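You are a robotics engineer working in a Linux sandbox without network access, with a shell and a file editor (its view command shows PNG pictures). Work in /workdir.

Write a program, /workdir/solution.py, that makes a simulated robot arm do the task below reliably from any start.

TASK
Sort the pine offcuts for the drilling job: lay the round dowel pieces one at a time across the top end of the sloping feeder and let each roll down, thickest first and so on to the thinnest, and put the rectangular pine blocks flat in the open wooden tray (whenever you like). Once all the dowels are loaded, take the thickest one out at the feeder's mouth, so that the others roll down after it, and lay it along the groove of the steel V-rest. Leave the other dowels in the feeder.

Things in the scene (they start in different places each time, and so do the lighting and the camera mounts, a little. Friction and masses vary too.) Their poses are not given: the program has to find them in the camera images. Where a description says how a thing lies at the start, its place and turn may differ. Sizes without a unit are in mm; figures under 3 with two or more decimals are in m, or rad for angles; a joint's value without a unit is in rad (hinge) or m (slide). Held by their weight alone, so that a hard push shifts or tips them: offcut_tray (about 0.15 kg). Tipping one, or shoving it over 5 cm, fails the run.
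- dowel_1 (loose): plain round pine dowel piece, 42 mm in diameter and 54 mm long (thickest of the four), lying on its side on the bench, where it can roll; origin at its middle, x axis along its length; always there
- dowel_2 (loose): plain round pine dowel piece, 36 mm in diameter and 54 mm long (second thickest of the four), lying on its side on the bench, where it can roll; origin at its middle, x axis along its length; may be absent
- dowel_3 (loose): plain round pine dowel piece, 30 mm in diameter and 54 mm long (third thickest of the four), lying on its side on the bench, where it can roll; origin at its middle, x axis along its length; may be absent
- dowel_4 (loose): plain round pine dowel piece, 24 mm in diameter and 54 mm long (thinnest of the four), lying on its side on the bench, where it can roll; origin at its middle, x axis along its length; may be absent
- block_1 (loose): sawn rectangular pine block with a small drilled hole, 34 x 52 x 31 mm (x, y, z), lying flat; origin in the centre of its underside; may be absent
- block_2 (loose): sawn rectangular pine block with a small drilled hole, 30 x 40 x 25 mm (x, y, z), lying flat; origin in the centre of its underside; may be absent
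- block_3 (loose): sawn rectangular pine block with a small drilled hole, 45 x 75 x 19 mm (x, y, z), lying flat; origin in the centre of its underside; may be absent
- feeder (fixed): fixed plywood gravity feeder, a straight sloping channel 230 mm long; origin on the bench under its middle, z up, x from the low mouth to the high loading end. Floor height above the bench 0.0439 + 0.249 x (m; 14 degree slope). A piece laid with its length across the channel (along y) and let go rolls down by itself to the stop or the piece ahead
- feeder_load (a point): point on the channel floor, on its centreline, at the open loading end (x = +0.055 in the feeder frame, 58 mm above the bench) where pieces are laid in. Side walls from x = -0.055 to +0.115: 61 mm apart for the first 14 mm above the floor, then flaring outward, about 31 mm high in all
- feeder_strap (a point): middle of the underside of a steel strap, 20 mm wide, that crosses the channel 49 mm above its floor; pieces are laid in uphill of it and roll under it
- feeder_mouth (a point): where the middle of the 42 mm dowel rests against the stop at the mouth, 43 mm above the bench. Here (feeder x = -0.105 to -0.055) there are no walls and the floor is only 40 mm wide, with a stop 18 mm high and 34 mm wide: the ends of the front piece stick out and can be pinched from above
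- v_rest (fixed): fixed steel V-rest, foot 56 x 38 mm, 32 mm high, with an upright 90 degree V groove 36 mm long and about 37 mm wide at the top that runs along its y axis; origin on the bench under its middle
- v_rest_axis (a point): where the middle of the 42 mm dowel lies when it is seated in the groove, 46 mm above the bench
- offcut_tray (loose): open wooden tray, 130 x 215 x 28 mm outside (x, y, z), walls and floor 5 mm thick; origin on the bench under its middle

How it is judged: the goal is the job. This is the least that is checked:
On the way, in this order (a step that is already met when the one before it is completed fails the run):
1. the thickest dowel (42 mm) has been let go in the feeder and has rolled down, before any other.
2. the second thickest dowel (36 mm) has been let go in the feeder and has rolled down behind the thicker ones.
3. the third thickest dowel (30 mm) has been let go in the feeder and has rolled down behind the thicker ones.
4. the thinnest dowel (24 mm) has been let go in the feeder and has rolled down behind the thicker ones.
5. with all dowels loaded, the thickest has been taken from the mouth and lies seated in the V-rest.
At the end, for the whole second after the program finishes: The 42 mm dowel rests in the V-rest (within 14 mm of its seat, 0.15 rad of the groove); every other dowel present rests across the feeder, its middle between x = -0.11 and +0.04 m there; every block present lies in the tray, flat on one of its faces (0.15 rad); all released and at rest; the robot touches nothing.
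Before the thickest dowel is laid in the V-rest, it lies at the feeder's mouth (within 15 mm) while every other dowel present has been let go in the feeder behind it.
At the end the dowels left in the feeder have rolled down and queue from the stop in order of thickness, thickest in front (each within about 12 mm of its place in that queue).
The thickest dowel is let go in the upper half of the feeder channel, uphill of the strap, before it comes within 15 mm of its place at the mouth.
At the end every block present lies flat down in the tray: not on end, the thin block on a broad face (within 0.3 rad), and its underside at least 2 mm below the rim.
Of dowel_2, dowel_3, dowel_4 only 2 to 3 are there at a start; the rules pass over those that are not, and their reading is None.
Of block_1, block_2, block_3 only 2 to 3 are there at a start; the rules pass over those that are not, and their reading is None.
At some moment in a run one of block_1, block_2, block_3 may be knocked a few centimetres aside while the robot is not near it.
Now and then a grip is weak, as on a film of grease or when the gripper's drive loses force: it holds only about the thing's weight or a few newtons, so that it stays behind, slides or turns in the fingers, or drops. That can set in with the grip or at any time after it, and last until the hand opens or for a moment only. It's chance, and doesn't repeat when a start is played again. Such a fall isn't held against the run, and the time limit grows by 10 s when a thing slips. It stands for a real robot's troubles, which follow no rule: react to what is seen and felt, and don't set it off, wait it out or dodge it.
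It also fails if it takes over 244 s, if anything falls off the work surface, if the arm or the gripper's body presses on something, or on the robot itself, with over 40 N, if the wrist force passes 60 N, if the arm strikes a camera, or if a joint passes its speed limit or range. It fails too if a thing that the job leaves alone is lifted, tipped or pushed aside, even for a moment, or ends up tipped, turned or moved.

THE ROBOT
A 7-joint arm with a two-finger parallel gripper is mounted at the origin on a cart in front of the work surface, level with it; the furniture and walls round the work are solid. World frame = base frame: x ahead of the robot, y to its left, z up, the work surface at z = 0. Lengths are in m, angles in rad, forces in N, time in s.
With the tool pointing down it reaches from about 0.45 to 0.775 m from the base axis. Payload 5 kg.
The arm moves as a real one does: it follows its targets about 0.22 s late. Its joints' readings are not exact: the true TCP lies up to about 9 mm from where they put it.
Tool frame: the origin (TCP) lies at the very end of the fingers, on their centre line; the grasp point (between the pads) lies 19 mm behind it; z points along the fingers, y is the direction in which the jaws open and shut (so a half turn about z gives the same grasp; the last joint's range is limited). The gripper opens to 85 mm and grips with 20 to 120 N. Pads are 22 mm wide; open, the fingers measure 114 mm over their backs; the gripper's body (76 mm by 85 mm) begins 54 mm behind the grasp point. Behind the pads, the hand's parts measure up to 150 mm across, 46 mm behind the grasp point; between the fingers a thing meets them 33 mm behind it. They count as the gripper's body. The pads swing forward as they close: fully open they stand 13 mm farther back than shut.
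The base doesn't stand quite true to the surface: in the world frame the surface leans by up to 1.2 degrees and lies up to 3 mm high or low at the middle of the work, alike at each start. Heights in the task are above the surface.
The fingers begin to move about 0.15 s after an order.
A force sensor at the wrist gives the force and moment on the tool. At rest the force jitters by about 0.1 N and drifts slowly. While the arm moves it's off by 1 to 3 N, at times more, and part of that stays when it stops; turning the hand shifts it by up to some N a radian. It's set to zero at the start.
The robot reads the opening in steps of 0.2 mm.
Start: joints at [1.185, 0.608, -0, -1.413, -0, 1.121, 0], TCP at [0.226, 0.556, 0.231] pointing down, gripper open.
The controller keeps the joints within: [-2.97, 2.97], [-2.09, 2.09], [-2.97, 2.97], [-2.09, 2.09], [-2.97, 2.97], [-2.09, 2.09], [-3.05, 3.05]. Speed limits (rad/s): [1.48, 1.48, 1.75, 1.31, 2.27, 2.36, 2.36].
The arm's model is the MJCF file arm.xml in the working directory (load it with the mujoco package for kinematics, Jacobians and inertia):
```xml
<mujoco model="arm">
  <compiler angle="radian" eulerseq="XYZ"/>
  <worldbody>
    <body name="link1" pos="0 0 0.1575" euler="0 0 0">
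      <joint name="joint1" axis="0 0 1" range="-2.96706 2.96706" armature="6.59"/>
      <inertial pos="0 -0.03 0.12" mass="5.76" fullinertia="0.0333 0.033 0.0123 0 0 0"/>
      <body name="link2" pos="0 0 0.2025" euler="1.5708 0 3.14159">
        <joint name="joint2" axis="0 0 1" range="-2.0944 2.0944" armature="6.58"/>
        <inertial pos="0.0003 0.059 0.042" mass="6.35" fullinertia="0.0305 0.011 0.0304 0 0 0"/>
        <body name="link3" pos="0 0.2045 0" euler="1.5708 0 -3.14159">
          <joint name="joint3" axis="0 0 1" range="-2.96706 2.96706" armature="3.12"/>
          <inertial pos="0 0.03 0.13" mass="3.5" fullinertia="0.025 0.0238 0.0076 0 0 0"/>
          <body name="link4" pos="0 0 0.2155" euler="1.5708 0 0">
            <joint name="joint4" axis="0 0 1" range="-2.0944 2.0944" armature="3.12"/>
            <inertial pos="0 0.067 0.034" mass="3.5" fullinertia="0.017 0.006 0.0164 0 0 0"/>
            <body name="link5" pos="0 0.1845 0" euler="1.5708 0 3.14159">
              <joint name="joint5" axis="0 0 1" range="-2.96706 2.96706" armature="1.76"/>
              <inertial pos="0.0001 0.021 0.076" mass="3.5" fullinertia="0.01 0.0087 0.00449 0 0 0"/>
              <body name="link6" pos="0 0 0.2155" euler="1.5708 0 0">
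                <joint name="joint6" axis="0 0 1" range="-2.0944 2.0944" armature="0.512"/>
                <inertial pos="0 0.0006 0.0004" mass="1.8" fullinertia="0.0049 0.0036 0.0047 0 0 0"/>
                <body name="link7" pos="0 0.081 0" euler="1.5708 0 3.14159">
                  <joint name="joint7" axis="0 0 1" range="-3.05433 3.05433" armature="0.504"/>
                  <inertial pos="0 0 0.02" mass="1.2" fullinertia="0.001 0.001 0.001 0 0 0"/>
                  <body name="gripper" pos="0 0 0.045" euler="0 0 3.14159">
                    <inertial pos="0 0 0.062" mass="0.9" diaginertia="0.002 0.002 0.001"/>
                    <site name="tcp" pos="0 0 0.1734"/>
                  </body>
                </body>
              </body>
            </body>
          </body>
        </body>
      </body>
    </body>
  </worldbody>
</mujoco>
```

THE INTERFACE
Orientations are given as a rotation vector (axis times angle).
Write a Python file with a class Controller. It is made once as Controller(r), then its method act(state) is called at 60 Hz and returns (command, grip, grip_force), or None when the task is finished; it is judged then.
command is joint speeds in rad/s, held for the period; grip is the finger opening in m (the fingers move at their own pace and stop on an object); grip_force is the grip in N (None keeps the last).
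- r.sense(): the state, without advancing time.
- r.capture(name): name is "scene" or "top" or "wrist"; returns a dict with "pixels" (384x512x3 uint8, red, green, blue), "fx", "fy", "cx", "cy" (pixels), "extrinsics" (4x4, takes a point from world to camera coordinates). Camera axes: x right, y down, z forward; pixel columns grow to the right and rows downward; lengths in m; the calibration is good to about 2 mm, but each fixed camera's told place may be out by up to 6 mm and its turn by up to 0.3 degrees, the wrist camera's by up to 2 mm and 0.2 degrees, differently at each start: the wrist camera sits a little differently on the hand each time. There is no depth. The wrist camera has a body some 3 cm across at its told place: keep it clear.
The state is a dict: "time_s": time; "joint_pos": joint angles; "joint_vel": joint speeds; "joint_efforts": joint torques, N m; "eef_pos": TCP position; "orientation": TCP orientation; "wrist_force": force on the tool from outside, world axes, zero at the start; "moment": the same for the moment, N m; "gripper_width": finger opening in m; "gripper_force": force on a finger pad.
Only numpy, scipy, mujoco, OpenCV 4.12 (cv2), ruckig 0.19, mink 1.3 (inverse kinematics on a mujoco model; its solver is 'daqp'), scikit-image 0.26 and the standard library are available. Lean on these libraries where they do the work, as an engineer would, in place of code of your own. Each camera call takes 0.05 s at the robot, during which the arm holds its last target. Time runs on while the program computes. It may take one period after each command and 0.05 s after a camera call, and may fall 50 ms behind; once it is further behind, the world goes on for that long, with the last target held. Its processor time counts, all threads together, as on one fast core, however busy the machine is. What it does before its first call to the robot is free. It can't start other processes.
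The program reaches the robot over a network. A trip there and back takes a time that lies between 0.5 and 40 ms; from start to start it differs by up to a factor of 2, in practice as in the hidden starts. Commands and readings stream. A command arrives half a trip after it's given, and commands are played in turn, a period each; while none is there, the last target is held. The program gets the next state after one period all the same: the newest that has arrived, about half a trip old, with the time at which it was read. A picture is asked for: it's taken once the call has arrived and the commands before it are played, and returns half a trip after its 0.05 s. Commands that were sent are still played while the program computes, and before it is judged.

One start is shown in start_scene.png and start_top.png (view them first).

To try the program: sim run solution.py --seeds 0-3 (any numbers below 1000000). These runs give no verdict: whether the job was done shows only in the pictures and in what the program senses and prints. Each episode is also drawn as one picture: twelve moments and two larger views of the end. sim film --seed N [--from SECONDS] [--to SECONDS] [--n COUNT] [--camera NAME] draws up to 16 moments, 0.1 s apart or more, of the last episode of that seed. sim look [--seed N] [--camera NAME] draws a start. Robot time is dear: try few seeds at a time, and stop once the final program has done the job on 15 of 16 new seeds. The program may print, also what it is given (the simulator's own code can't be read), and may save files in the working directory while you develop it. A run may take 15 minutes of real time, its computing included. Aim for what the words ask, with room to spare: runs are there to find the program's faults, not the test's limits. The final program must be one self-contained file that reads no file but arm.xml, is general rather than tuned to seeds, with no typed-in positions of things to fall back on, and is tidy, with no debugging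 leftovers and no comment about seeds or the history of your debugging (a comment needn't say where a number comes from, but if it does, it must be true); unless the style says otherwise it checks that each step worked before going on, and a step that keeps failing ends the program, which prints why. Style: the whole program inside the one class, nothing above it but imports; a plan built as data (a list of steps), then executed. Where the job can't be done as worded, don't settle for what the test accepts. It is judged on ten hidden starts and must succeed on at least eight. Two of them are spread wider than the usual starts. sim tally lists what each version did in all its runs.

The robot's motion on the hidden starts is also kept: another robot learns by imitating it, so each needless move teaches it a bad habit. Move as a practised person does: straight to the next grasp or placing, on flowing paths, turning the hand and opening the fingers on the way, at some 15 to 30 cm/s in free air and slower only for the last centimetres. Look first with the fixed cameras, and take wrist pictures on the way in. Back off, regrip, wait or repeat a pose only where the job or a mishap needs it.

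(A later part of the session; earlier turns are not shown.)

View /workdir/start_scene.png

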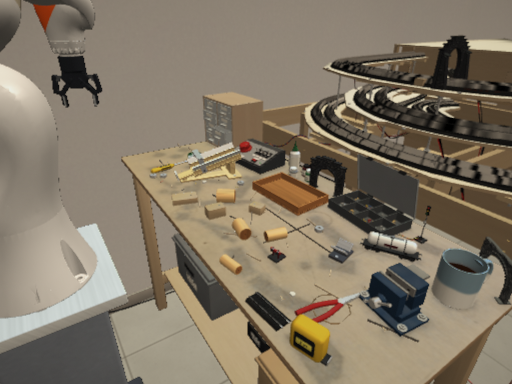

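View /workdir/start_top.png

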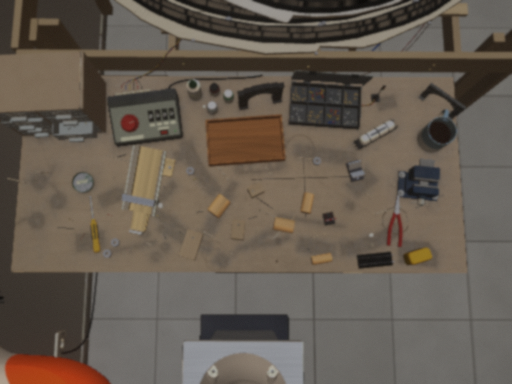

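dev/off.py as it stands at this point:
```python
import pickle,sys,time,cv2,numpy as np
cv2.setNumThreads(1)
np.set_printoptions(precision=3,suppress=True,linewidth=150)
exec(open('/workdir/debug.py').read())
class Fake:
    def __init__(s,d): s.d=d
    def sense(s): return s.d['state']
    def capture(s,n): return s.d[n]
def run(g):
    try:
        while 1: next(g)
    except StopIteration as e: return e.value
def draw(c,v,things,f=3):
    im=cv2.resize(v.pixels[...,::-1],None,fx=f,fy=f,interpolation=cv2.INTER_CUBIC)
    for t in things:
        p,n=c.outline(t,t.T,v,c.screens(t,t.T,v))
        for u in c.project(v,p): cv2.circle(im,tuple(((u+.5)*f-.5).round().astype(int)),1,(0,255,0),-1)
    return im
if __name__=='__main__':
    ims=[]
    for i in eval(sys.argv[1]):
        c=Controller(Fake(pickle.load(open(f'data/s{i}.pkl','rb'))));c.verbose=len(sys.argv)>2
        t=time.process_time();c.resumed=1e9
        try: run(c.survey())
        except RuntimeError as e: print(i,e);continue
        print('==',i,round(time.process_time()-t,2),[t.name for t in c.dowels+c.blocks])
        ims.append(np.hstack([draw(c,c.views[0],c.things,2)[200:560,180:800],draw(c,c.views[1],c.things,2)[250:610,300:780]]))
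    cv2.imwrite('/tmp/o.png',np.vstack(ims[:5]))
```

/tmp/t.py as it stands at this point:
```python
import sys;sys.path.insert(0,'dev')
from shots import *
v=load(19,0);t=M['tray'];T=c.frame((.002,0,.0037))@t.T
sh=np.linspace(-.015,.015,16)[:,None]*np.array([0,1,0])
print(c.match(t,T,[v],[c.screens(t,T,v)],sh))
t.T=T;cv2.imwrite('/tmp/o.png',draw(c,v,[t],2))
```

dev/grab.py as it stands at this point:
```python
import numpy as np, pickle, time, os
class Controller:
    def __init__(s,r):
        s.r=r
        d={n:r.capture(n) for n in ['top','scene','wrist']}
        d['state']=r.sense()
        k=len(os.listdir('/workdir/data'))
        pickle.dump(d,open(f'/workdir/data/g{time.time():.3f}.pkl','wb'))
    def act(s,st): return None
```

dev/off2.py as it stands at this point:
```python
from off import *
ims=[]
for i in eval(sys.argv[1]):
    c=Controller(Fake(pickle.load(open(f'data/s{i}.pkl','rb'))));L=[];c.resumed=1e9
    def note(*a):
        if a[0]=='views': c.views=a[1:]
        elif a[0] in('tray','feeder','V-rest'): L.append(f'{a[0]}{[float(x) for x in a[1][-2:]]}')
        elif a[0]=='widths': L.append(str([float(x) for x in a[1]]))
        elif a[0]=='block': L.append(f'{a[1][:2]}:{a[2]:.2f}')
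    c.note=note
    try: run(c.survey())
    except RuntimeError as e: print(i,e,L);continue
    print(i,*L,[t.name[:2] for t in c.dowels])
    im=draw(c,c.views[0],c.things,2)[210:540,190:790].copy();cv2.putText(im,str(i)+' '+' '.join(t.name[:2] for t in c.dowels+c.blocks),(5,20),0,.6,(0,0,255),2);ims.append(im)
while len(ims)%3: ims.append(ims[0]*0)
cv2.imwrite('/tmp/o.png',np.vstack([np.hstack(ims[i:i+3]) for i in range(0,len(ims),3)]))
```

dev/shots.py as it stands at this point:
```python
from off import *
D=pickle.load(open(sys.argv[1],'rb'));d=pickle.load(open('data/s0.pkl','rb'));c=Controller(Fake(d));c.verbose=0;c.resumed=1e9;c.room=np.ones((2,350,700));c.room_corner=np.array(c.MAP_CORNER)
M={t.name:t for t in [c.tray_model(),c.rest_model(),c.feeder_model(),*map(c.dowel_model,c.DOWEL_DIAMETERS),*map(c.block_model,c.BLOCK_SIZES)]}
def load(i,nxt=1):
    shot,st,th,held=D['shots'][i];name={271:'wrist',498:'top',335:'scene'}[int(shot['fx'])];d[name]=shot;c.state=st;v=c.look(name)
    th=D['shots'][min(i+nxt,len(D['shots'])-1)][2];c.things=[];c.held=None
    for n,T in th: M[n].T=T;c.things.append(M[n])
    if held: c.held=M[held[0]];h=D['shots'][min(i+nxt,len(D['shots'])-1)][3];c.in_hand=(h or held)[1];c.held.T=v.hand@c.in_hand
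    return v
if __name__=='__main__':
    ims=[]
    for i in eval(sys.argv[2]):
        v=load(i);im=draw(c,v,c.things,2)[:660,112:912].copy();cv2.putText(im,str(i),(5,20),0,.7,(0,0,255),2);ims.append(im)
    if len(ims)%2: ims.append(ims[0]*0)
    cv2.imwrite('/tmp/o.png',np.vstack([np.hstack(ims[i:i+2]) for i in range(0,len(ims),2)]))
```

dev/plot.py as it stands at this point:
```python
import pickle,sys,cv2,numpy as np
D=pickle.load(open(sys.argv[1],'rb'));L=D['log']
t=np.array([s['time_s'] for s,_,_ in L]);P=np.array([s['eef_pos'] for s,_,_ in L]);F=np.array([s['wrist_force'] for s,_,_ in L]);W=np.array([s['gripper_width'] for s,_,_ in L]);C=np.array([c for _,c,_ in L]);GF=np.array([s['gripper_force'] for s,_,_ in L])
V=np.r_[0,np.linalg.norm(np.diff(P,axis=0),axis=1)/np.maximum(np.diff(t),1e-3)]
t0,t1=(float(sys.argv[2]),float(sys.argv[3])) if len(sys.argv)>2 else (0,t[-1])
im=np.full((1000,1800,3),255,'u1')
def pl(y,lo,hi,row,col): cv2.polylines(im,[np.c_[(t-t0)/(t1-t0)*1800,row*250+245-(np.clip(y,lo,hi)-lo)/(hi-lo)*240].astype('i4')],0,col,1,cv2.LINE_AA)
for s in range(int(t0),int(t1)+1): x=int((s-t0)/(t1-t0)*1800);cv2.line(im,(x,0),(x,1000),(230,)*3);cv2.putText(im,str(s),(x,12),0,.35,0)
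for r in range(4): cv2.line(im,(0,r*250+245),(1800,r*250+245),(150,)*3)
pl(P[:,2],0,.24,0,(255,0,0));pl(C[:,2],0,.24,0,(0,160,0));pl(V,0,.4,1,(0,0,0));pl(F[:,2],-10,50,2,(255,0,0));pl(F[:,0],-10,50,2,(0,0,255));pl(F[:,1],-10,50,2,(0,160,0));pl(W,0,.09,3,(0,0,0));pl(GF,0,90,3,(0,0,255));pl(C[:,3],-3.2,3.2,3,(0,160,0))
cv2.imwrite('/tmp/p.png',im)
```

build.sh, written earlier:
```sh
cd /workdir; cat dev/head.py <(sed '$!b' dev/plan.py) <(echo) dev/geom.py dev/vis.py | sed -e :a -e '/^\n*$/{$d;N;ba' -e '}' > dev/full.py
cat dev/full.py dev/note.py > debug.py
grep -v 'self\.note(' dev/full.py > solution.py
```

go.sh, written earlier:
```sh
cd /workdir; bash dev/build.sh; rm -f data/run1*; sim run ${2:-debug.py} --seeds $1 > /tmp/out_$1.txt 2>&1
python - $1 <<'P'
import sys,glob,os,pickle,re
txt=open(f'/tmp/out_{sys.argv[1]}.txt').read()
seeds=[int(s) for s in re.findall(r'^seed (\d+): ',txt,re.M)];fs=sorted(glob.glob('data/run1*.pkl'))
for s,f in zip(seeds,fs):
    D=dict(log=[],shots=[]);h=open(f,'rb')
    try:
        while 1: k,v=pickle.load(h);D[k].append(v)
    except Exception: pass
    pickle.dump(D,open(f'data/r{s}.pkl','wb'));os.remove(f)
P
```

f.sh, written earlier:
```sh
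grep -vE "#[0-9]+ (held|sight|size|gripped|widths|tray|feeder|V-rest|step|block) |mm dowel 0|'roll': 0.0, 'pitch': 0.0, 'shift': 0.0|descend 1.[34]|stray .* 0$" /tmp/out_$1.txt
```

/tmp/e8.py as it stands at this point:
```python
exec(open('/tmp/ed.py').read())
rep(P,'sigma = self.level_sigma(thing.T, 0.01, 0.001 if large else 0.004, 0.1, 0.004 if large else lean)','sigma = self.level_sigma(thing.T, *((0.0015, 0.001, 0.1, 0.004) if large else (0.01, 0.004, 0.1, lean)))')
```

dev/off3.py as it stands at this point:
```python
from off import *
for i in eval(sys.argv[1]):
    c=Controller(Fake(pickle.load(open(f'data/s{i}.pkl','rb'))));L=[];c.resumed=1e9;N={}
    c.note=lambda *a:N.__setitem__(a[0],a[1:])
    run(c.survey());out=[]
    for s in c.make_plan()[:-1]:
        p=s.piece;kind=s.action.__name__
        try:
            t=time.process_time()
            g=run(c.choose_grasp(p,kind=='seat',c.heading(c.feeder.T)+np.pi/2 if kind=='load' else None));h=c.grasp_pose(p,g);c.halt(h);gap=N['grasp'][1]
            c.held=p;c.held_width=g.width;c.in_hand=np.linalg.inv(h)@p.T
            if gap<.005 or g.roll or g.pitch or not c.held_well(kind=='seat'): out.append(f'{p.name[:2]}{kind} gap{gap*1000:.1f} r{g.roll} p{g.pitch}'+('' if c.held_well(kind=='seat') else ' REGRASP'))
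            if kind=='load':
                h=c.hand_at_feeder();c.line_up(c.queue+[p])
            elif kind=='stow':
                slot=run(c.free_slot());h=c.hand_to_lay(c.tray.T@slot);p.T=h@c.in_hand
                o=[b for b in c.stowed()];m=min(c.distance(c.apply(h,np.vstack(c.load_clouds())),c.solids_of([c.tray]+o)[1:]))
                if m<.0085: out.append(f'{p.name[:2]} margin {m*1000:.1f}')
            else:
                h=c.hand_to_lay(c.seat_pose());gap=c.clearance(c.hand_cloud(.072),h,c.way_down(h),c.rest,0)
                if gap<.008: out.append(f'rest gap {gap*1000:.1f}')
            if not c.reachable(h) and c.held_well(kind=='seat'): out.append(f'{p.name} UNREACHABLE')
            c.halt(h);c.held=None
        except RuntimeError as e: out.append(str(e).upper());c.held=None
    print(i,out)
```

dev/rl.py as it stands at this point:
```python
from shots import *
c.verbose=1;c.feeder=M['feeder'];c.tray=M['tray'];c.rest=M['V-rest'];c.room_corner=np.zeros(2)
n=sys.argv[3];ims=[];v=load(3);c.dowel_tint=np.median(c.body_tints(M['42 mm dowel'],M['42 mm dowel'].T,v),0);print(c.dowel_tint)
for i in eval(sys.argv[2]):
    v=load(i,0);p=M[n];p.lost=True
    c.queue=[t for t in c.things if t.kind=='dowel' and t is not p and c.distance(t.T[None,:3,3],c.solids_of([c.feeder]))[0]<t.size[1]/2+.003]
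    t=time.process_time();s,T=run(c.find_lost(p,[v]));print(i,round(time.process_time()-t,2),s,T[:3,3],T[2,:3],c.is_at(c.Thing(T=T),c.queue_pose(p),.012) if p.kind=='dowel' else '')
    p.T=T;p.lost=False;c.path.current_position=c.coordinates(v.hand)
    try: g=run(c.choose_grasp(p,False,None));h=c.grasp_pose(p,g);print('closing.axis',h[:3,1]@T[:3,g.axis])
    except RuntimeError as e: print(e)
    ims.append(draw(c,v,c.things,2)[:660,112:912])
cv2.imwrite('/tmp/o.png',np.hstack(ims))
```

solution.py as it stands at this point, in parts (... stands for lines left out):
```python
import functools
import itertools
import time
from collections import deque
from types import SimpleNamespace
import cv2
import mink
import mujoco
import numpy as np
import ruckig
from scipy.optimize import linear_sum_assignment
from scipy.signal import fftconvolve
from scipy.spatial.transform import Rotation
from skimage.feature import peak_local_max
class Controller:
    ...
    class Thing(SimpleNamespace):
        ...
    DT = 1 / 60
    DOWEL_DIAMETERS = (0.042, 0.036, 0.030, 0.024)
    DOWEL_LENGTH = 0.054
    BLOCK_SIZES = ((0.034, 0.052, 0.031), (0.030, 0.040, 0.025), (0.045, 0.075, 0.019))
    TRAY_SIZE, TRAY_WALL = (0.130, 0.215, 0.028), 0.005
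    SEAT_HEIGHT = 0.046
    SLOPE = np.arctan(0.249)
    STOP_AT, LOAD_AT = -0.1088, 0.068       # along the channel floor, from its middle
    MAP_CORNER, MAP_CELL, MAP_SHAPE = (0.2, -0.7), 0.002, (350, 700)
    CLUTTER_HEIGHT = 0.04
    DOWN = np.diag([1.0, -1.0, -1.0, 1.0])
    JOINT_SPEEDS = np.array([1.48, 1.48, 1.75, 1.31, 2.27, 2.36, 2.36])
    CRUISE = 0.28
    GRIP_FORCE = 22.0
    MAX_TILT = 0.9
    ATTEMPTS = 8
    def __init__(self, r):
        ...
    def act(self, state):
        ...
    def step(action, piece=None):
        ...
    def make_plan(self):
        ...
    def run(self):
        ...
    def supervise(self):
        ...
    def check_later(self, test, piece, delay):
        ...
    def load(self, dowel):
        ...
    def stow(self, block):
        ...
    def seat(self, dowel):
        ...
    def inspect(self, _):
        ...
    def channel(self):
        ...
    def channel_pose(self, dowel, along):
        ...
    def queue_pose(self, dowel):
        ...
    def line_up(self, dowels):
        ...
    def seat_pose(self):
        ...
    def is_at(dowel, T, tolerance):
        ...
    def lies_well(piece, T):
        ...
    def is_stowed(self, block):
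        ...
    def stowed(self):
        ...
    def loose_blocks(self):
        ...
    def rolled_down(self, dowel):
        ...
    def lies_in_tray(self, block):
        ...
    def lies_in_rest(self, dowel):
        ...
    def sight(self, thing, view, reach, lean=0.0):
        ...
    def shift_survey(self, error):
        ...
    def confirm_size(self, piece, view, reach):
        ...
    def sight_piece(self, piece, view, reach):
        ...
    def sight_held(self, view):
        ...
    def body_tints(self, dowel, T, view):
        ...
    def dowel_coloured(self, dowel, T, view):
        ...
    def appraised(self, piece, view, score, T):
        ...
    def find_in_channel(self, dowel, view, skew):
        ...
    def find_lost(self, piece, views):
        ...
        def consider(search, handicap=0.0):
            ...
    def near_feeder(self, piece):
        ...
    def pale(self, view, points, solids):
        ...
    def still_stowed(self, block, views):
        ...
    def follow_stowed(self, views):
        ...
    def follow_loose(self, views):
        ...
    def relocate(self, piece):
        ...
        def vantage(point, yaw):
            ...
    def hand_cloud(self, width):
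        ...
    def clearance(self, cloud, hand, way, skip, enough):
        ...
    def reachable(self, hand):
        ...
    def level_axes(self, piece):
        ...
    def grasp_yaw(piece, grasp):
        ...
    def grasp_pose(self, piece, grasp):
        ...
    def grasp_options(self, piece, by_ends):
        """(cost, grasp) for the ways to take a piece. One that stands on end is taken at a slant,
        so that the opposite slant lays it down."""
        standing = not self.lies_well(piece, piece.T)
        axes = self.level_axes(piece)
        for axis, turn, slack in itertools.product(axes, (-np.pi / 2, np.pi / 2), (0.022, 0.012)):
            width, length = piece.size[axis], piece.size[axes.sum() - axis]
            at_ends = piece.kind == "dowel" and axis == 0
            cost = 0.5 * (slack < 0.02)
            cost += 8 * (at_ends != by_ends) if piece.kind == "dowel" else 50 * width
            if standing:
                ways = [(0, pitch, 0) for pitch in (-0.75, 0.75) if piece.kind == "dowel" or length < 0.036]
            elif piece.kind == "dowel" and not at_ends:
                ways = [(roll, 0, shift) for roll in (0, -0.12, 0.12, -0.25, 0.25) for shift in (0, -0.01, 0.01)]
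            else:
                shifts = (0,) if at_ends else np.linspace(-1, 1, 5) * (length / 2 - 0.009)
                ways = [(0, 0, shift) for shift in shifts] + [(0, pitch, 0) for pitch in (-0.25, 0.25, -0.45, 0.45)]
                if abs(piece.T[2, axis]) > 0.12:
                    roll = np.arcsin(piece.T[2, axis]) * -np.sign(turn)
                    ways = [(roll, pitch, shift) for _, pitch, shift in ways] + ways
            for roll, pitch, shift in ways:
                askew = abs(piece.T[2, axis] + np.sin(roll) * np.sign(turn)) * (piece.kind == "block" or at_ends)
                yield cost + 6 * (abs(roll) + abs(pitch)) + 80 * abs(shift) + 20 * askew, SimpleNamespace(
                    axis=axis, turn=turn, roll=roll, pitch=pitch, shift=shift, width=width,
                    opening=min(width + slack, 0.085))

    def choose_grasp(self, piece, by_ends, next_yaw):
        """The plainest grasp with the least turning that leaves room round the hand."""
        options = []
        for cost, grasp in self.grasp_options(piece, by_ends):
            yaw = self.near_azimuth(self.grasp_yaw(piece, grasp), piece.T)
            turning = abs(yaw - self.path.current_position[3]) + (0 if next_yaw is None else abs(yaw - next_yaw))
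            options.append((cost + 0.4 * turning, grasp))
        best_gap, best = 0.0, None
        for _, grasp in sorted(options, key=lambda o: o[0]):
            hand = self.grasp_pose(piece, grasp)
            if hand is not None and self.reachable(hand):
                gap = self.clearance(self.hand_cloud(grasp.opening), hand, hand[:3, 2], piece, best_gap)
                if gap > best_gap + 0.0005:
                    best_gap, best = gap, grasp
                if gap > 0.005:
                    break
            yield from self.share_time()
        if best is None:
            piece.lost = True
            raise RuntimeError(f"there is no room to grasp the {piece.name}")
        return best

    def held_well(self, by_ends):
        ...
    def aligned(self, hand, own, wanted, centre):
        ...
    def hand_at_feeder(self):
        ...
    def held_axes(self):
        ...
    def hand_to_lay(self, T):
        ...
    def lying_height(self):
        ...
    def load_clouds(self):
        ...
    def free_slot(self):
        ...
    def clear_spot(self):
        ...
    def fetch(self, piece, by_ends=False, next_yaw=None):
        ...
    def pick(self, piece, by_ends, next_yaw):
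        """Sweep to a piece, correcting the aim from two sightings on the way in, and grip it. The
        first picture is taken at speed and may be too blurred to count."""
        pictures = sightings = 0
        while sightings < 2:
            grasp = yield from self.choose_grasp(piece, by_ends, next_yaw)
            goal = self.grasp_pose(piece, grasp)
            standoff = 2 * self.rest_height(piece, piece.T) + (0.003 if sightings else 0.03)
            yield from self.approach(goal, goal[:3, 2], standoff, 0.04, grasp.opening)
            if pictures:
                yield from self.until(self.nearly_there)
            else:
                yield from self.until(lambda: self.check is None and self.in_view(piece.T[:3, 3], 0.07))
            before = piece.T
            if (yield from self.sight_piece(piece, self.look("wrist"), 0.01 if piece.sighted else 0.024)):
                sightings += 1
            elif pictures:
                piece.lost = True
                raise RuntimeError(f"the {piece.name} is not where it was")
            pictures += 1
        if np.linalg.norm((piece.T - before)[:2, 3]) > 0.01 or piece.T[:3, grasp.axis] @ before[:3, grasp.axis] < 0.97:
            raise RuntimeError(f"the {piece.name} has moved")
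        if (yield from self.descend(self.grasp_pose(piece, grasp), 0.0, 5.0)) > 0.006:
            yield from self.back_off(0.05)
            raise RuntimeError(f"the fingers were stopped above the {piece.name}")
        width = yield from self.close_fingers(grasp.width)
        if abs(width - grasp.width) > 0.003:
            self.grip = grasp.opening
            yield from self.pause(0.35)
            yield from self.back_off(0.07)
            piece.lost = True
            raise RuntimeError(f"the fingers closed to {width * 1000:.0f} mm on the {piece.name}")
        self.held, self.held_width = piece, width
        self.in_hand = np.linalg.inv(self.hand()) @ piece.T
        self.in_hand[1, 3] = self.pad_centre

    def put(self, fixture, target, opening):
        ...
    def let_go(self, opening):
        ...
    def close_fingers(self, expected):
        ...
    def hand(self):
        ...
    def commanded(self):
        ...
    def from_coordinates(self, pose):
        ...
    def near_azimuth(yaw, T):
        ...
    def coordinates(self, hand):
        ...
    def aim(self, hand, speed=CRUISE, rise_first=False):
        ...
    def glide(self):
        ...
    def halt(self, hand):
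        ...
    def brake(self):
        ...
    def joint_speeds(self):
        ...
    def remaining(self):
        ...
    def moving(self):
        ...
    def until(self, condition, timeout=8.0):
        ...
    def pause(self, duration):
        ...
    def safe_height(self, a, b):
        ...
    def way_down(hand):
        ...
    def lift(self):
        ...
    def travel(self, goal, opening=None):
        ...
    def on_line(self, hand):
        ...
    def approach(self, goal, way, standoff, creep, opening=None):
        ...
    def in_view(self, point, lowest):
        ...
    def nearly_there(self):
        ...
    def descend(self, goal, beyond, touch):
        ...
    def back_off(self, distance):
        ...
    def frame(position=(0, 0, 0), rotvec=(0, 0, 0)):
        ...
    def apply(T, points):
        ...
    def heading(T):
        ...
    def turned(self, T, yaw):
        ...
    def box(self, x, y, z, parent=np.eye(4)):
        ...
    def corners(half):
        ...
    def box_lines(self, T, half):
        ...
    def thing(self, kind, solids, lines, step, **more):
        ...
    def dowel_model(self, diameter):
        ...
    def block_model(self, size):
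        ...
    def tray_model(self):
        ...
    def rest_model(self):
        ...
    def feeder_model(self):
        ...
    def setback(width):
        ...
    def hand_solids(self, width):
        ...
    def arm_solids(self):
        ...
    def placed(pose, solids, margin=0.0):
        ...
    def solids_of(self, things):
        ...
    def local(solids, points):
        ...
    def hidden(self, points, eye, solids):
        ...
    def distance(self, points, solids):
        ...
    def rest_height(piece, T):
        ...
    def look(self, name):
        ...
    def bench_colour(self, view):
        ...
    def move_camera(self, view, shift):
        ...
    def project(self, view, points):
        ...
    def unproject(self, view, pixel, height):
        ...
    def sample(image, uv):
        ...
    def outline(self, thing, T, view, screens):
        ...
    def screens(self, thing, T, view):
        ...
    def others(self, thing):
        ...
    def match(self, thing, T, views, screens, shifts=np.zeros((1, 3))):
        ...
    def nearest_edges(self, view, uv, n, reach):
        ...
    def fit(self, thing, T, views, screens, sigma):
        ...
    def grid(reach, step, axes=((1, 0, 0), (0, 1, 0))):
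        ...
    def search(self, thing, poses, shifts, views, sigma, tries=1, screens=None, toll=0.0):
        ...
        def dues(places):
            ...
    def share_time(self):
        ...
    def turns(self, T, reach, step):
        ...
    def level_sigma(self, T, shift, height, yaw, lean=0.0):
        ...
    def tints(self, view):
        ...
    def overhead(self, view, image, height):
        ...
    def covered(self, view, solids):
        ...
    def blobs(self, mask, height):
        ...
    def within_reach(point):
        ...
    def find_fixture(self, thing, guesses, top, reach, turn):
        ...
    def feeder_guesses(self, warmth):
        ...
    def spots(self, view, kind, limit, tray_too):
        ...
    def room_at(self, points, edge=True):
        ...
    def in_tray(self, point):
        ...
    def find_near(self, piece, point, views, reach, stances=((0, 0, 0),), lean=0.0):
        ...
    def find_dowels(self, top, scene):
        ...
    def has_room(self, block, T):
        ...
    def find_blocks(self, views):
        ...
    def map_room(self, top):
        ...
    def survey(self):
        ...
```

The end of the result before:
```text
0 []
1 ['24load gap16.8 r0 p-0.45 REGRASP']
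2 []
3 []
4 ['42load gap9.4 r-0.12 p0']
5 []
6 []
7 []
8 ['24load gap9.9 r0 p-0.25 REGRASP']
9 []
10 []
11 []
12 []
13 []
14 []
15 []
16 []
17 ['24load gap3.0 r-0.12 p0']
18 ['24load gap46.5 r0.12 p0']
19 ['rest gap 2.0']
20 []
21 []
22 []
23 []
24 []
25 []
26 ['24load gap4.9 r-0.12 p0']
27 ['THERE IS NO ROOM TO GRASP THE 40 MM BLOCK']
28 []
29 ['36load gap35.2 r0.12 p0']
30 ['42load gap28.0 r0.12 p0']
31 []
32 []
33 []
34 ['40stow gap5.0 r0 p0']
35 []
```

```bash
cd /workdir && export OMP_NUM_THREADS=1 OPENBLAS_NUM_THREADS=1; cat > /tmp/t.py <<'E'
import sys;sys.path.insert(0,'dev')
from off import *
ims=[]
for i in (27,19):
    c=Controller(Fake(pickle.load(open(f'data/s{i}.pkl','rb'))));c.resumed=1e9;c.verbose=0;run(c.survey())
    if i==27:
        p=c.blocks[1];print(p.name,p.T[:3,3],np.linalg.inv(c.feeder.T)@p.T)
        for cost,g in sorted(c.grasp_options(p,False),key=lambda o:o[0]):
            h=c.grasp_pose(p,g)
            if h is not None and g.opening-g.width<.02: print(round(cost,1),g.axis,round(g.turn,1),g.pitch,round(g.shift,3),c.reachable(h),round(1000*c.clearance(c.hand_cloud(g.opening),h,h[:3,2],p,-1),1))
        q=p.T[:3,3]
    else: q=c.rest.T[:3,3]
    v=c.views[0];u=c.project(v,q).astype(int);im=draw(c,v,c.things,6);ims.append(im[u[1]*6-300:u[1]*6+300,u[0]*6-300:u[0]*6+300])
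    print([round(float(c.room_at(q+np.array([0,s,0]),False)),3) for s in (-.05,.05)])
cv2.imwrite('/tmp/o.png',np.hstack(ims))
E
python /tmp/t.py
```

View /tmp/o.png

```text
40 mm block [0.383 0.201 0.012] [[ 0.264 -0.965 -0.    -0.068]
 [ 0.965  0.264  0.    -0.067]
 [-0.    -0.     1.     0.012]
 [ 0.     0.     0.     1.   ]]
2.0 0 -1.6 0 0.0 True -1.8
2.0 0 1.6 0 0.0 True -1.8
2.4 0 -1.6 0 -0.006 True -1.9
2.4 0 -1.6 0 0.006 True -2.1
2.4 0 1.6 0 -0.006 True -2.1
2.4 0 1.6 0 0.006 True -1.9
2.5 1 -1.6 0 0.0 True -1.3
2.5 1 1.6 0 0.0 True -1.3
2.7 1 -1.6 0 -0.003 True -1.5
2.7 1 -1.6 0 0.003 True -1.1
2.7 1 1.6 0 -0.003 True -1.1
2.7 1 1.6 0 0.003 True -1.5
2.9 0 -1.6 0 -0.011 True -1.6
2.9 0 -1.6 0 0.011 True -2.2
2.9 0 1.6 0 -0.011 True -2.2
2.9 0 1.6 0 0.011 True -1.6
3.0 1 -1.6 0 -0.006 True -0.5
3.0 1 -1.6 0 0.006 True -1.4
3.0 1 1.6 0 -0.006 True -1.4
3.0 1 1.6 0 0.006 True -0.5
3.5 0 -1.6 -0.25 0 False -2.1
3.5 0 -1.6 0.25 0 True -2.2
3.5 0 1.6 -0.25 0 True -2.2
3.5 0 1.6 0.25 0 False -2.1
4.0 1 -1.6 -0.25 0 False 10.8
4.0 1 -1.6 0.25 0 True -1.3
4.0 1 1.6 -0.25 0 True -1.3
4.0 1 1.6 0.25 0 False 10.8
4.7 0 -1.6 -0.45 0 False 0.0
4.7 0 -1.6 0.45 0 True -2.2
4.7 0 1.6 -0.45 0 True -2.2
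4.7 0 1.6 0.45 0 False 0.0
5.2 1 -1.6 -0.45 0 False 22.1
5.2 1 -1.6 0.45 0 True -1.9
5.2 1 1.6 -0.45 0 True -1.9
5.2 1 1.6 0.45 0 False 22.1
[0.195, 0.132]
[0.022, 0.085]
```

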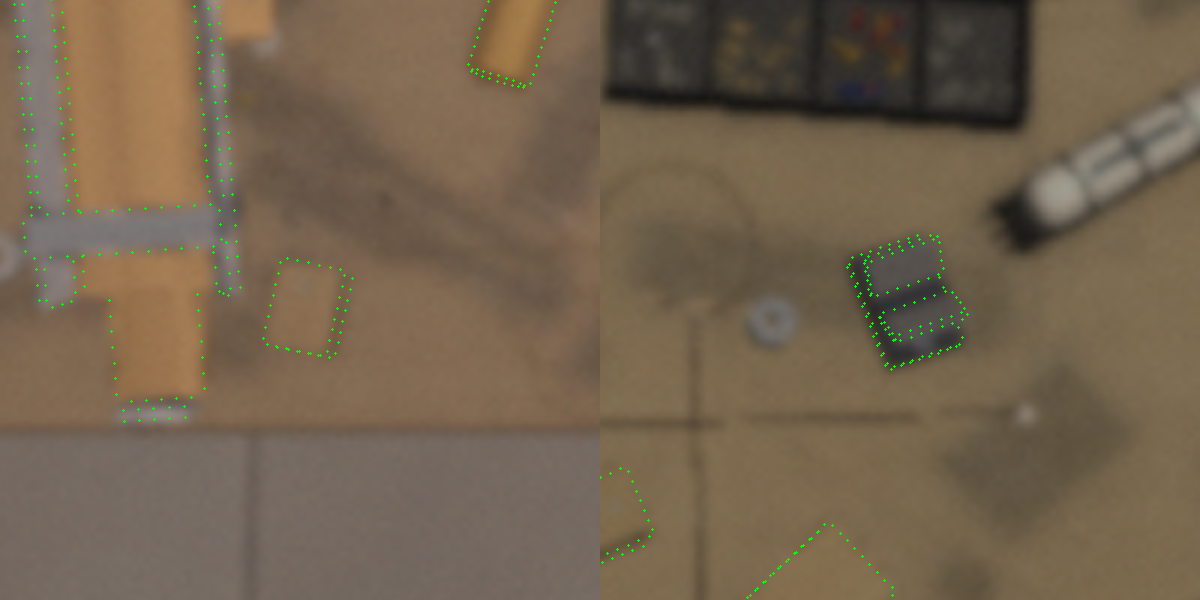

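```bash
cd /workdir && cat > /tmp/e14.py <<'E'
exec(open('/tmp/ed.py').read())
cut(P,'''                shifts = (0,) if at_ends''','''                if abs(piece.T[2, axis]) > 0.12''','''                shifts = [0.25 * length - 0.004, length / 2 - 0.009, length / 2 - 0.004, length / 2] * (not at_ends)
                ways = [(0, 0, 0)] + [(0, side * pitch, side * shift) for side in (-1, 1) for pitch, shift
                                      in [(0, s) for s in shifts] + [(0.25, 0), (0.45, 0), (-0.25, 0.006)]]
''')
rep(P,'def choose_grasp(self, piece, by_ends, next_yaw):\n        """The plainest grasp with the least turning that leaves room round the hand."""','def choose_grasp(self, piece, by_ends, next_yaw, chosen):\n        """The plainest grasp with the least turning that leaves room round the hand. One chosen\n        before is kept while it will do."""')
rep(P,'options.append((cost + 0.4 * turning, grasp))','options.append(((cost + 0.4 * turning) * (grasp != chosen), grasp))')
rep(P,'                if gap > 0.005:\n','                if gap > (0.003 if grasp == chosen else 0.006):\n')
rep(P,'        pictures = sightings = 0\n','        pictures, sightings, grasp = 0, 0, None\n')
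rep(P,'grasp = yield from self.choose_grasp(piece, by_ends, next_yaw)','grasp = yield from self.choose_grasp(piece, by_ends, next_yaw, grasp)')
rep('dev/off3.py',"if kind=='load' else None))","if kind=='load' else None,None))")
rep('dev/off3.py',"r{g.roll} p{g.pitch}","r{g.roll} p{g.pitch} s{g.shift:.3f}")
rep('dev/rl.py',"False,None)","False,None,None)")
E
python /tmp/e14.py; bash dev/build.sh; export OMP_NUM_THREADS=1 OPENBLAS_NUM_THREADS=1; python /tmp/t.py | awk '$7>0'; python dev/off3.py "(1,4,8,17,19,26,27,34)"
```

```text
40 mm block [0.383 0.201 0.012] [[ 0.264 -0.965 -0.    -0.068]
3.4 1 -1.6 0 -0.011 True 4.4
3.4 1 1.6 0 0.011 True 4.4
3.7 1 -1.6 0 -0.015 True 8.2
3.7 1 1.6 0 0.015 True 8.2
4.0 1 -1.6 -0.25 0 False 10.8
4.0 1 1.6 0.25 0 False 10.8
4.5 1 -1.6 -0.25 0.006 False 5.0
4.5 1 1.6 0.25 -0.006 False 5.0
5.2 1 -1.6 -0.45 0 False 22.1
5.2 1 1.6 0.45 0 False 22.1
1 ['24load gap16.8 r0 p-0.45 s0.000 REGRASP']
4 ['42load gap9.4 r-0.12 p0 s0.000']
8 ['24load gap9.9 r0 p-0.25 s0.000 REGRASP']
17 ['24load gap3.0 r-0.12 p0 s-0.010']
19 ['rest gap 2.0']
26 ['24load gap4.9 r-0.12 p0 s-0.010']
27 []
34 []
```

```bash
cd /workdir && md5sum solution.py; sim run solution.py --seeds 100-103 2>&1 | tee /tmp/f1.txt; cat > dev/ends.py <<'E'
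import sys,re,cv2,numpy as np
ims=[]
for s,p in re.findall(r'seed (\d+) drawn, picture: (\S+)',open(sys.argv[1]).read()):
    im=cv2.imread(p);w=im[675:,:600][60:400,100:500];t=cv2.resize(im[675:,600:][110:337,130:450],(480,340),interpolation=cv2.INTER_CUBIC);im=np.hstack([w,t]);cv2.putText(im,s,(5,25),0,.8,(0,0,255),2);ims.append(im)
if len(ims)%2: ims.append(ims[0]*0)
cv2.imwrite('/tmp/o.png',np.vstack([np.hstack(ims[i:i+2]) for i in range(0,len(ims),2)]))
E
python dev/ends.py /tmp/f1.txt
```

View /tmp/o.png

```text
b8b7e94beb30222d5781d266db6056cf  solution.py
seed 100: ran (47.91 s, 0.68 s of it while the program computed)
  peaks (forces smoothed over 0.04 s; joint_speed as a share of its limit): {'wrist_N': 24.17, 'joint_speed': 0.74}
  printed:
    44.6 s, seat: the V-rest is not to be seen
    45.0 s, seat: the V-rest is not to be seen
    45.3 s, seat: the V-rest is not to be seen
    45.4 s, seat: the V-rest is not to be seen
    45.5 s, seat: the V-rest is not to be seen
    45.7 s, seat: the V-rest is not to be seen
    45.9 s, seat: the V-rest is not to be seen
    46.2 s, seat: the V-rest is not to be seen
    Stopped: this step keeps failing
seed 101: ran (58.58 s, 0.58 s of it while the program computed)
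  peaks (forces smoothed over 0.04 s; joint_speed as a share of its limit): {'wrist_N': 27.94, 'joint_speed': 0.7}
  printed:
    33.4 s, stow: the 52 mm block slipped out
    Done
seed 102: ran (47.81 s, 0.78 s of it while the program computed)
  peaks (forces smoothed over 0.04 s; joint_speed as a share of its limit): {'wrist_N': 58.43, 'joint_speed': 0.74}
  printed:
    Done
seed 103: stopped at 35.62 s: the force at the wrist passed 60 N (35.62 s, 1.01 s of it while the program computed)
  peaks (forces smoothed over 0.04 s; joint_speed as a share of its limit): {'wrist_N': 64.82, 'joint_speed': 0.72}
seed 100 drawn, picture: /workdir/pics/film_63_100.png
seed 101 drawn, picture: /workdir/pics/film_63_101.png
seed 102 drawn, picture: /workdir/pics/film_63_102.png
seed 103 drawn, picture: /workdir/pics/film_63_103.png
4 run
```

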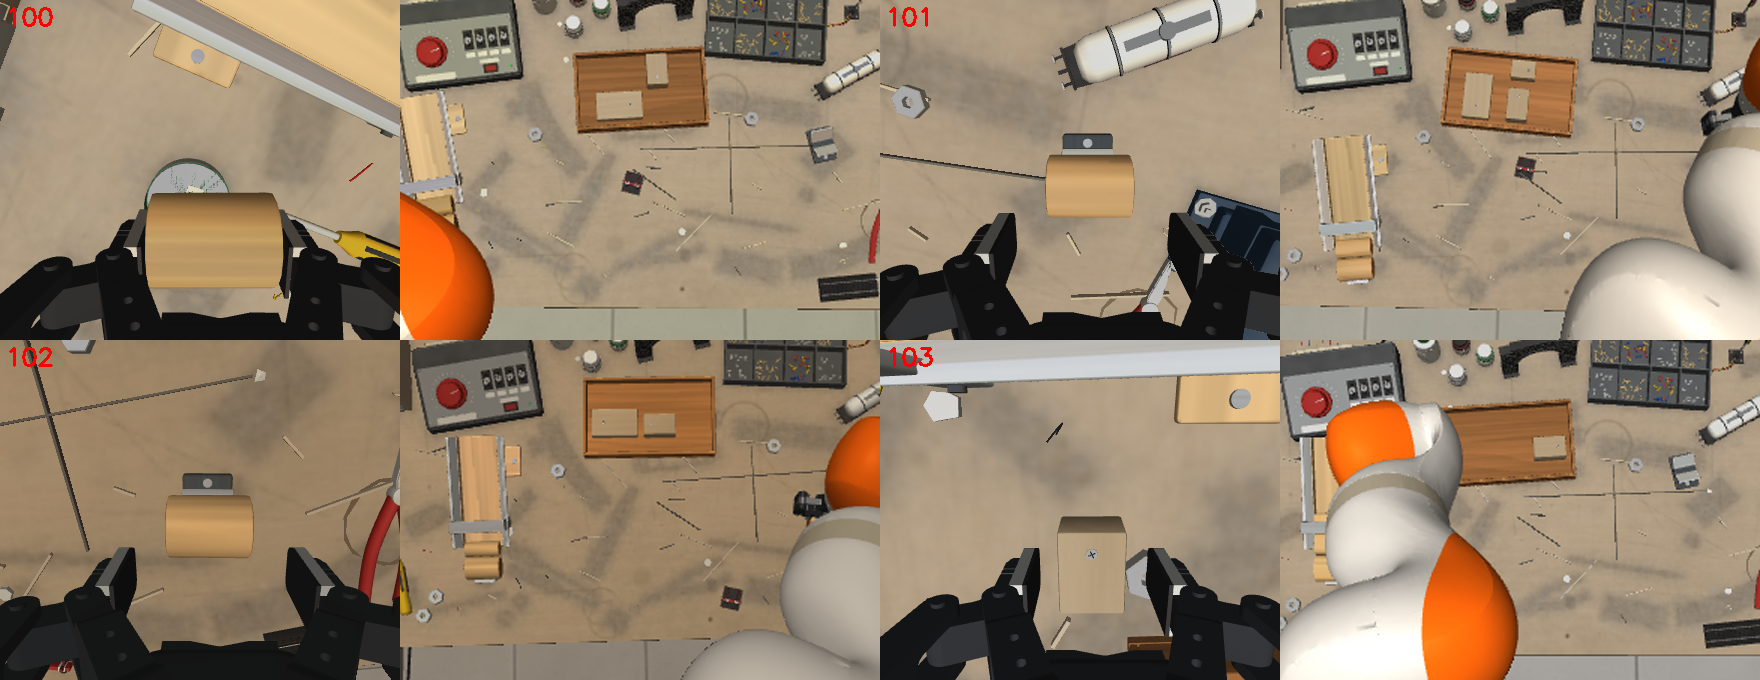

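```bash
cd /workdir && bash dev/go.sh 102-103; bash dev/f.sh 102-103 | grep -v " still "; grep -A300 "^seed 103" /tmp/out_102-103.txt | tail -14; sim run dev/grab.py --seeds 100 >/dev/null; mv data/g*.pkl data/s36.pkl; python dev/off2.py 36,
```

```text
seed 102: ran (47.6 s, 0.56 s of it while the program computed)
  peaks (forces smoothed over 0.04 s; joint_speed as a share of its limit): {'wrist_N': 14.59, 'joint_speed': 0.74}
  printed:
    7.92 #5 descend -0.0428 3.5026
    9.21 #8 rolled 0.8624 [-0.001 -0.002 -0.   ] 15 15
    16.76 #12 descend 0.4956 3.311
    17.29 #14 knocked [0.44, 0.45, 0.64] [0.48  0.031 0.011]
    18.12 #15 rolled 0.8111 [-0.001 -0.002 -0.001] 5 5
    23.89 #19 descend -0.0215 3.3657
    25.19 #22 rolled 0.7635 [-0.002  0.    -0.   ] 15 15
    36.75 #35 descend -0.9774 4.1105
    45.01 #40 descend 0.6027 6.0774
    46.11 #43 front 0.5014 [ 0.003 -0.006  0.   ]
    Done
seed 103: stopped at 35.43 s: the force at the wrist passed 60 N (35.43 s, 0.86 s of it while the program computed)
  peaks (forces smoothed over 0.04 s; joint_speed as a share of its limit): {'wrist_N': 63.59, 'joint_speed': 0.72}
  printed:
    8.39 #5 descend -0.1727 5.9336
    9.68 #8 rolled 0.9138 [-0.001 -0.    -0.   ] 25 25
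    17.35 #12 descend 0.1465 6.116
    18.65 #15 rolled 0.8585 [-0.    -0.001  0.   ] 15 15
    25.47 #19 descend 0.16 4.3219
    26.07 #21 knocked [0.41, 0.45, 0.47, 0.5] [0.586 0.153 0.012]
    26.88 #22 rolled 0.7756 [-0.001  0.001 -0.   ] 20 20
    32.61 #26 descend -1.0723 5.2509
    35.38 #31 descend 5.9439 38.3987
seed 102 drawn, picture: /workdir/pics/film_65_102.png
seed 103 drawn, picture: /workdir/pics/film_65_103.png
2 run
    33.08 #28 still 40 mm block 2 0.4991
    33.08 #28 step stow 40 mm block
    33.08 #28 grasp {'axis': 0.0, 'turn': 1.571, 'roll': 0.0, 'pitch': 0.0, 'shift': 0.0, 'width': 0.03, 'opening': 0.052} 0.0365
    33.44 #29 sight 52 mm block 0.8462 [-0.15   0.57   0.612] [ 0.672 -0.066  0.022] 0.0603
    34.08 #30 sight feeder 0.0 [0. 0. 0.] [0.565 0.28  0.004] 0.0141
    34.09 #30 size [0.8] 40 mm block [ 2.81   5.3   -0.601]
    34.11 #30 sight 40 mm block 0.7159 [ 0.049  0.062 -0.457] [0.589 0.158 0.011] 0.0218
    34.11 #30 grasp {'axis': 0.0, 'turn': 1.571, 'roll': 0.0, 'pitch': 0.0, 'shift': 0.0, 'width': 0.03, 'opening': 0.052} 0.0383
    34.76 #31 sight feeder 0.8435 [ 0.242 -1.04  -1.908] [0.565 0.278 0.002] 0.0168
    34.76 #31 sight 40 mm block 0.6742 [-0.116 -0.463  0.728] [0.588 0.158 0.012] 0.007
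    35.38 #31 descend 5.9439 38.3987
seed 102 drawn, picture: /workdir/pics/film_65_102.png
seed 103 drawn, picture: /workdir/pics/film_65_103.png
2 run
36 tray[0.45] feeder[0.53, 0.56] V-rest[0.3] [41.4, 30.4, 36.1] 52:0.65 75:0.64 40:0.48 ['42', '36', '30']
```

```bash
cd /workdir && export OMP_NUM_THREADS=1; python dev/shots.py data/r103.pkl 30,31; cat > /tmp/t.py <<'E'
import sys;sys.path.insert(0,'dev')
from off import *
c=Controller(Fake(pickle.load(open(f'data/s36.pkl','rb'))));c.resumed=1e9;c.verbose=0;run(c.survey())
top=c.views[0];w=c.overhead(top,c.tints(top),.02)
for th in (-.08,-.12,-.16): print(th,[(T[:2,3],round(l,3),round(b,3)) for T,l,b in c.blobs(w[...,1]<th,0)])
a=cv2.imread('/tmp/o.png');im=draw(c,top,c.things,3)[300:830,100:1200];m=cv2.resize(np.clip(w[::-1,::-1,1]*400+128,0,255).astype(np.uint8),None,fx=1.5,fy=1.5)[:525,500:1000]
b=np.zeros((530,1600,3),np.uint8);b[:,:1100]=im;b[:525,1100:]=m[...,None]
cv2.imwrite('/tmp/o.png',np.vstack([a,b]))
E
python /tmp/t.py; python dev/plot.py data/r103.pkl 34 35.5; python - <<'E'
import pickle,numpy as np
np.set_printoptions(precision=4,suppress=True)
D=pickle.load(open('/workdir/data/r103.pkl','rb'))
for st,p,g in D['log'][-8:]: print(round(st['time_s'],3),st['eef_pos'],st['wrist_force'],st['moment'],st['gripper_force'],st['gripper_width'],p[2])
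print([(n,T[:3,3]) for n,T in D['shots'][-1][2]])
E
```

View /tmp/o.png

```text
-0.08 [(array([0.792, 0.082]), 0.035, 0.034), (array([0.665, 0.29 ]), 0.028, 0.011), (array([ 0.636, -0.214]), 0.024, 0.024), (array([ 0.606, -0.318]), 0.003, 0.003), (array([0.606, 0.138]), 0.024, 0.024), (array([0.592, 0.274]), 0.008, 0.008), (array([ 0.592, -0.329]), 0.062, 0.044), (array([0.567, 0.268]), 0.028, 0.01), (array([0.571, 0.431]), 0.059, 0.057), (array([0.509, 0.217]), 0.014, 0.014), (array([ 0.564, -0.49 ]), 0.165, 0.12), (array([0.576, 0.315]), 0.187, 0.102), (array([ 0.448, -0.099]), 0.01, 0.008), (array([0.431, 0.277]), 0.026, 0.01), (array([ 0.428, -0.354]), 0.008, 0.008), (array([0.407, 0.336]), 0.024, 0.022), (array([0.378, 0.355]), 0.026, 0.024), (array([ 0.362, -0.363]), 0.085, 0.027), (array([0.279, 0.408]), 0.01, 0.008), (array([0.239, 0.408]), 0.01, 0.008), (array([ 0.515, -0.153]), 1.094, 0.63)]
-0.12 [(array([0.792, 0.082]), 0.032, 0.028), (array([ 0.636, -0.214]), 0.02, 0.02), (array([0.606, 0.138]), 0.02, 0.02), (array([ 0.583, -0.33 ]), 0.038, 0.036), (array([0.571, 0.431]), 0.054, 0.054), (array([0.508, 0.218]), 0.008, 0.008), (array([ 0.563, -0.49 ]), 0.159, 0.117), (array([0.58 , 0.332]), 0.174, 0.096), (array([0.432, 0.271]), 0.01, 0.008), (array([ 0.415, -0.661]), 0.014, 0.006), (array([0.406, 0.336]), 0.02, 0.02), (array([0.378, 0.355]), 0.022, 0.02), (array([ 0.512, -0.155]), 1.09, 0.624)]
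-0.16 [(array([0.793, 0.082]), 0.026, 0.024), (array([ 0.781, -0.172]), 0.004, 0.004), (array([0.769, 0.213]), 0.014, 0.01), (array([0.768, 0.195]), 0.014, 0.012), (array([0.763, 0.233]), 0.01, 0.01), (array([ 0.635, -0.213]), 0.018, 0.018), (array([0.605, 0.138]), 0.018, 0.016), (array([0.572, 0.441]), 0.007, 0.006), (array([ 0.583, -0.329]), 0.03, 0.03), (array([0.571, 0.432]), 0.052, 0.05), (array([ 0.584, -0.493]), 0.115, 0.111), (array([0.518, 0.305]), 0.092, 0.025), (array([ 0.504, -0.429]), 0.024, 0.01), (array([0.406, 0.336]), 0.016, 0.016), (array([0.377, 0.355]), 0.018, 0.018)]
35.292 [0.5868 0.158  0.0147] [ 0.1338  0.3855 -0.653 ] [-0.0098 -0.0034  0.0002] 0.0 0.05206 0.0036266627154135167
35.308 [0.5867 0.158  0.0135] [ 0.1033  0.9599 -0.2348] [-0.0051  0.0047 -0.0018] 0.0 0.05206 0.003623412364296861
35.325 [0.5867 0.158  0.0124] [ 0.1336  0.7281 -1.1198] [-0.0146  0.0055  0.0048] 0.0 0.05206 0.003623412364296861
35.342 [0.5867 0.158  0.0114] [ 0.02    0.1171 -1.0332] [-0.011  -0.0066  0.0018] 0.0 0.05206 0.0036234123642968604
35.358 [0.5867 0.158  0.0104] [ 0.2038 -0.456  -1.1592] [-0.0126  0.0023  0.0078] 0.0 0.05206 0.0036234123642968604
35.375 [0.5867 0.158  0.0096] [-2.1812 -1.8391 38.005 ] [-0.3983 -1.0678 -0.0408] 22.712612617760897 0.05206 0.00362341236429686
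35.392 [0.587  0.158  0.0092] [-13.6511  -4.3427  64.4202] [-1.0932  1.4062 -0.1422] 31.834382556262426 0.05206 0.01056731761413999
35.408 [0.5872 0.158  0.009 ] [-20.4793  -5.4417  81.4355] [-1.4196  2.2954 -0.1787] 41.35771342786029 0.05206 0.01056731761413999
[('tray', array([0.6824, 0.0012, 0.0022])), ('feeder', array([0.565 , 0.2795, 0.0039])), ('V-rest', array([ 0.636 , -0.2867, -0.0002])), ('42 mm dowel', array([0.4741, 0.2781, 0.0456])), ('36 mm dowel', array([0.5125, 0.2786, 0.0527])), ('30 mm dowel', array([0.545 , 0.2791, 0.0582])), ('52 mm block', array([ 0.6715, -0.0664,  0.0225])), ('40 mm block', array([0.5886, 0.1584, 0.0109]))]
```

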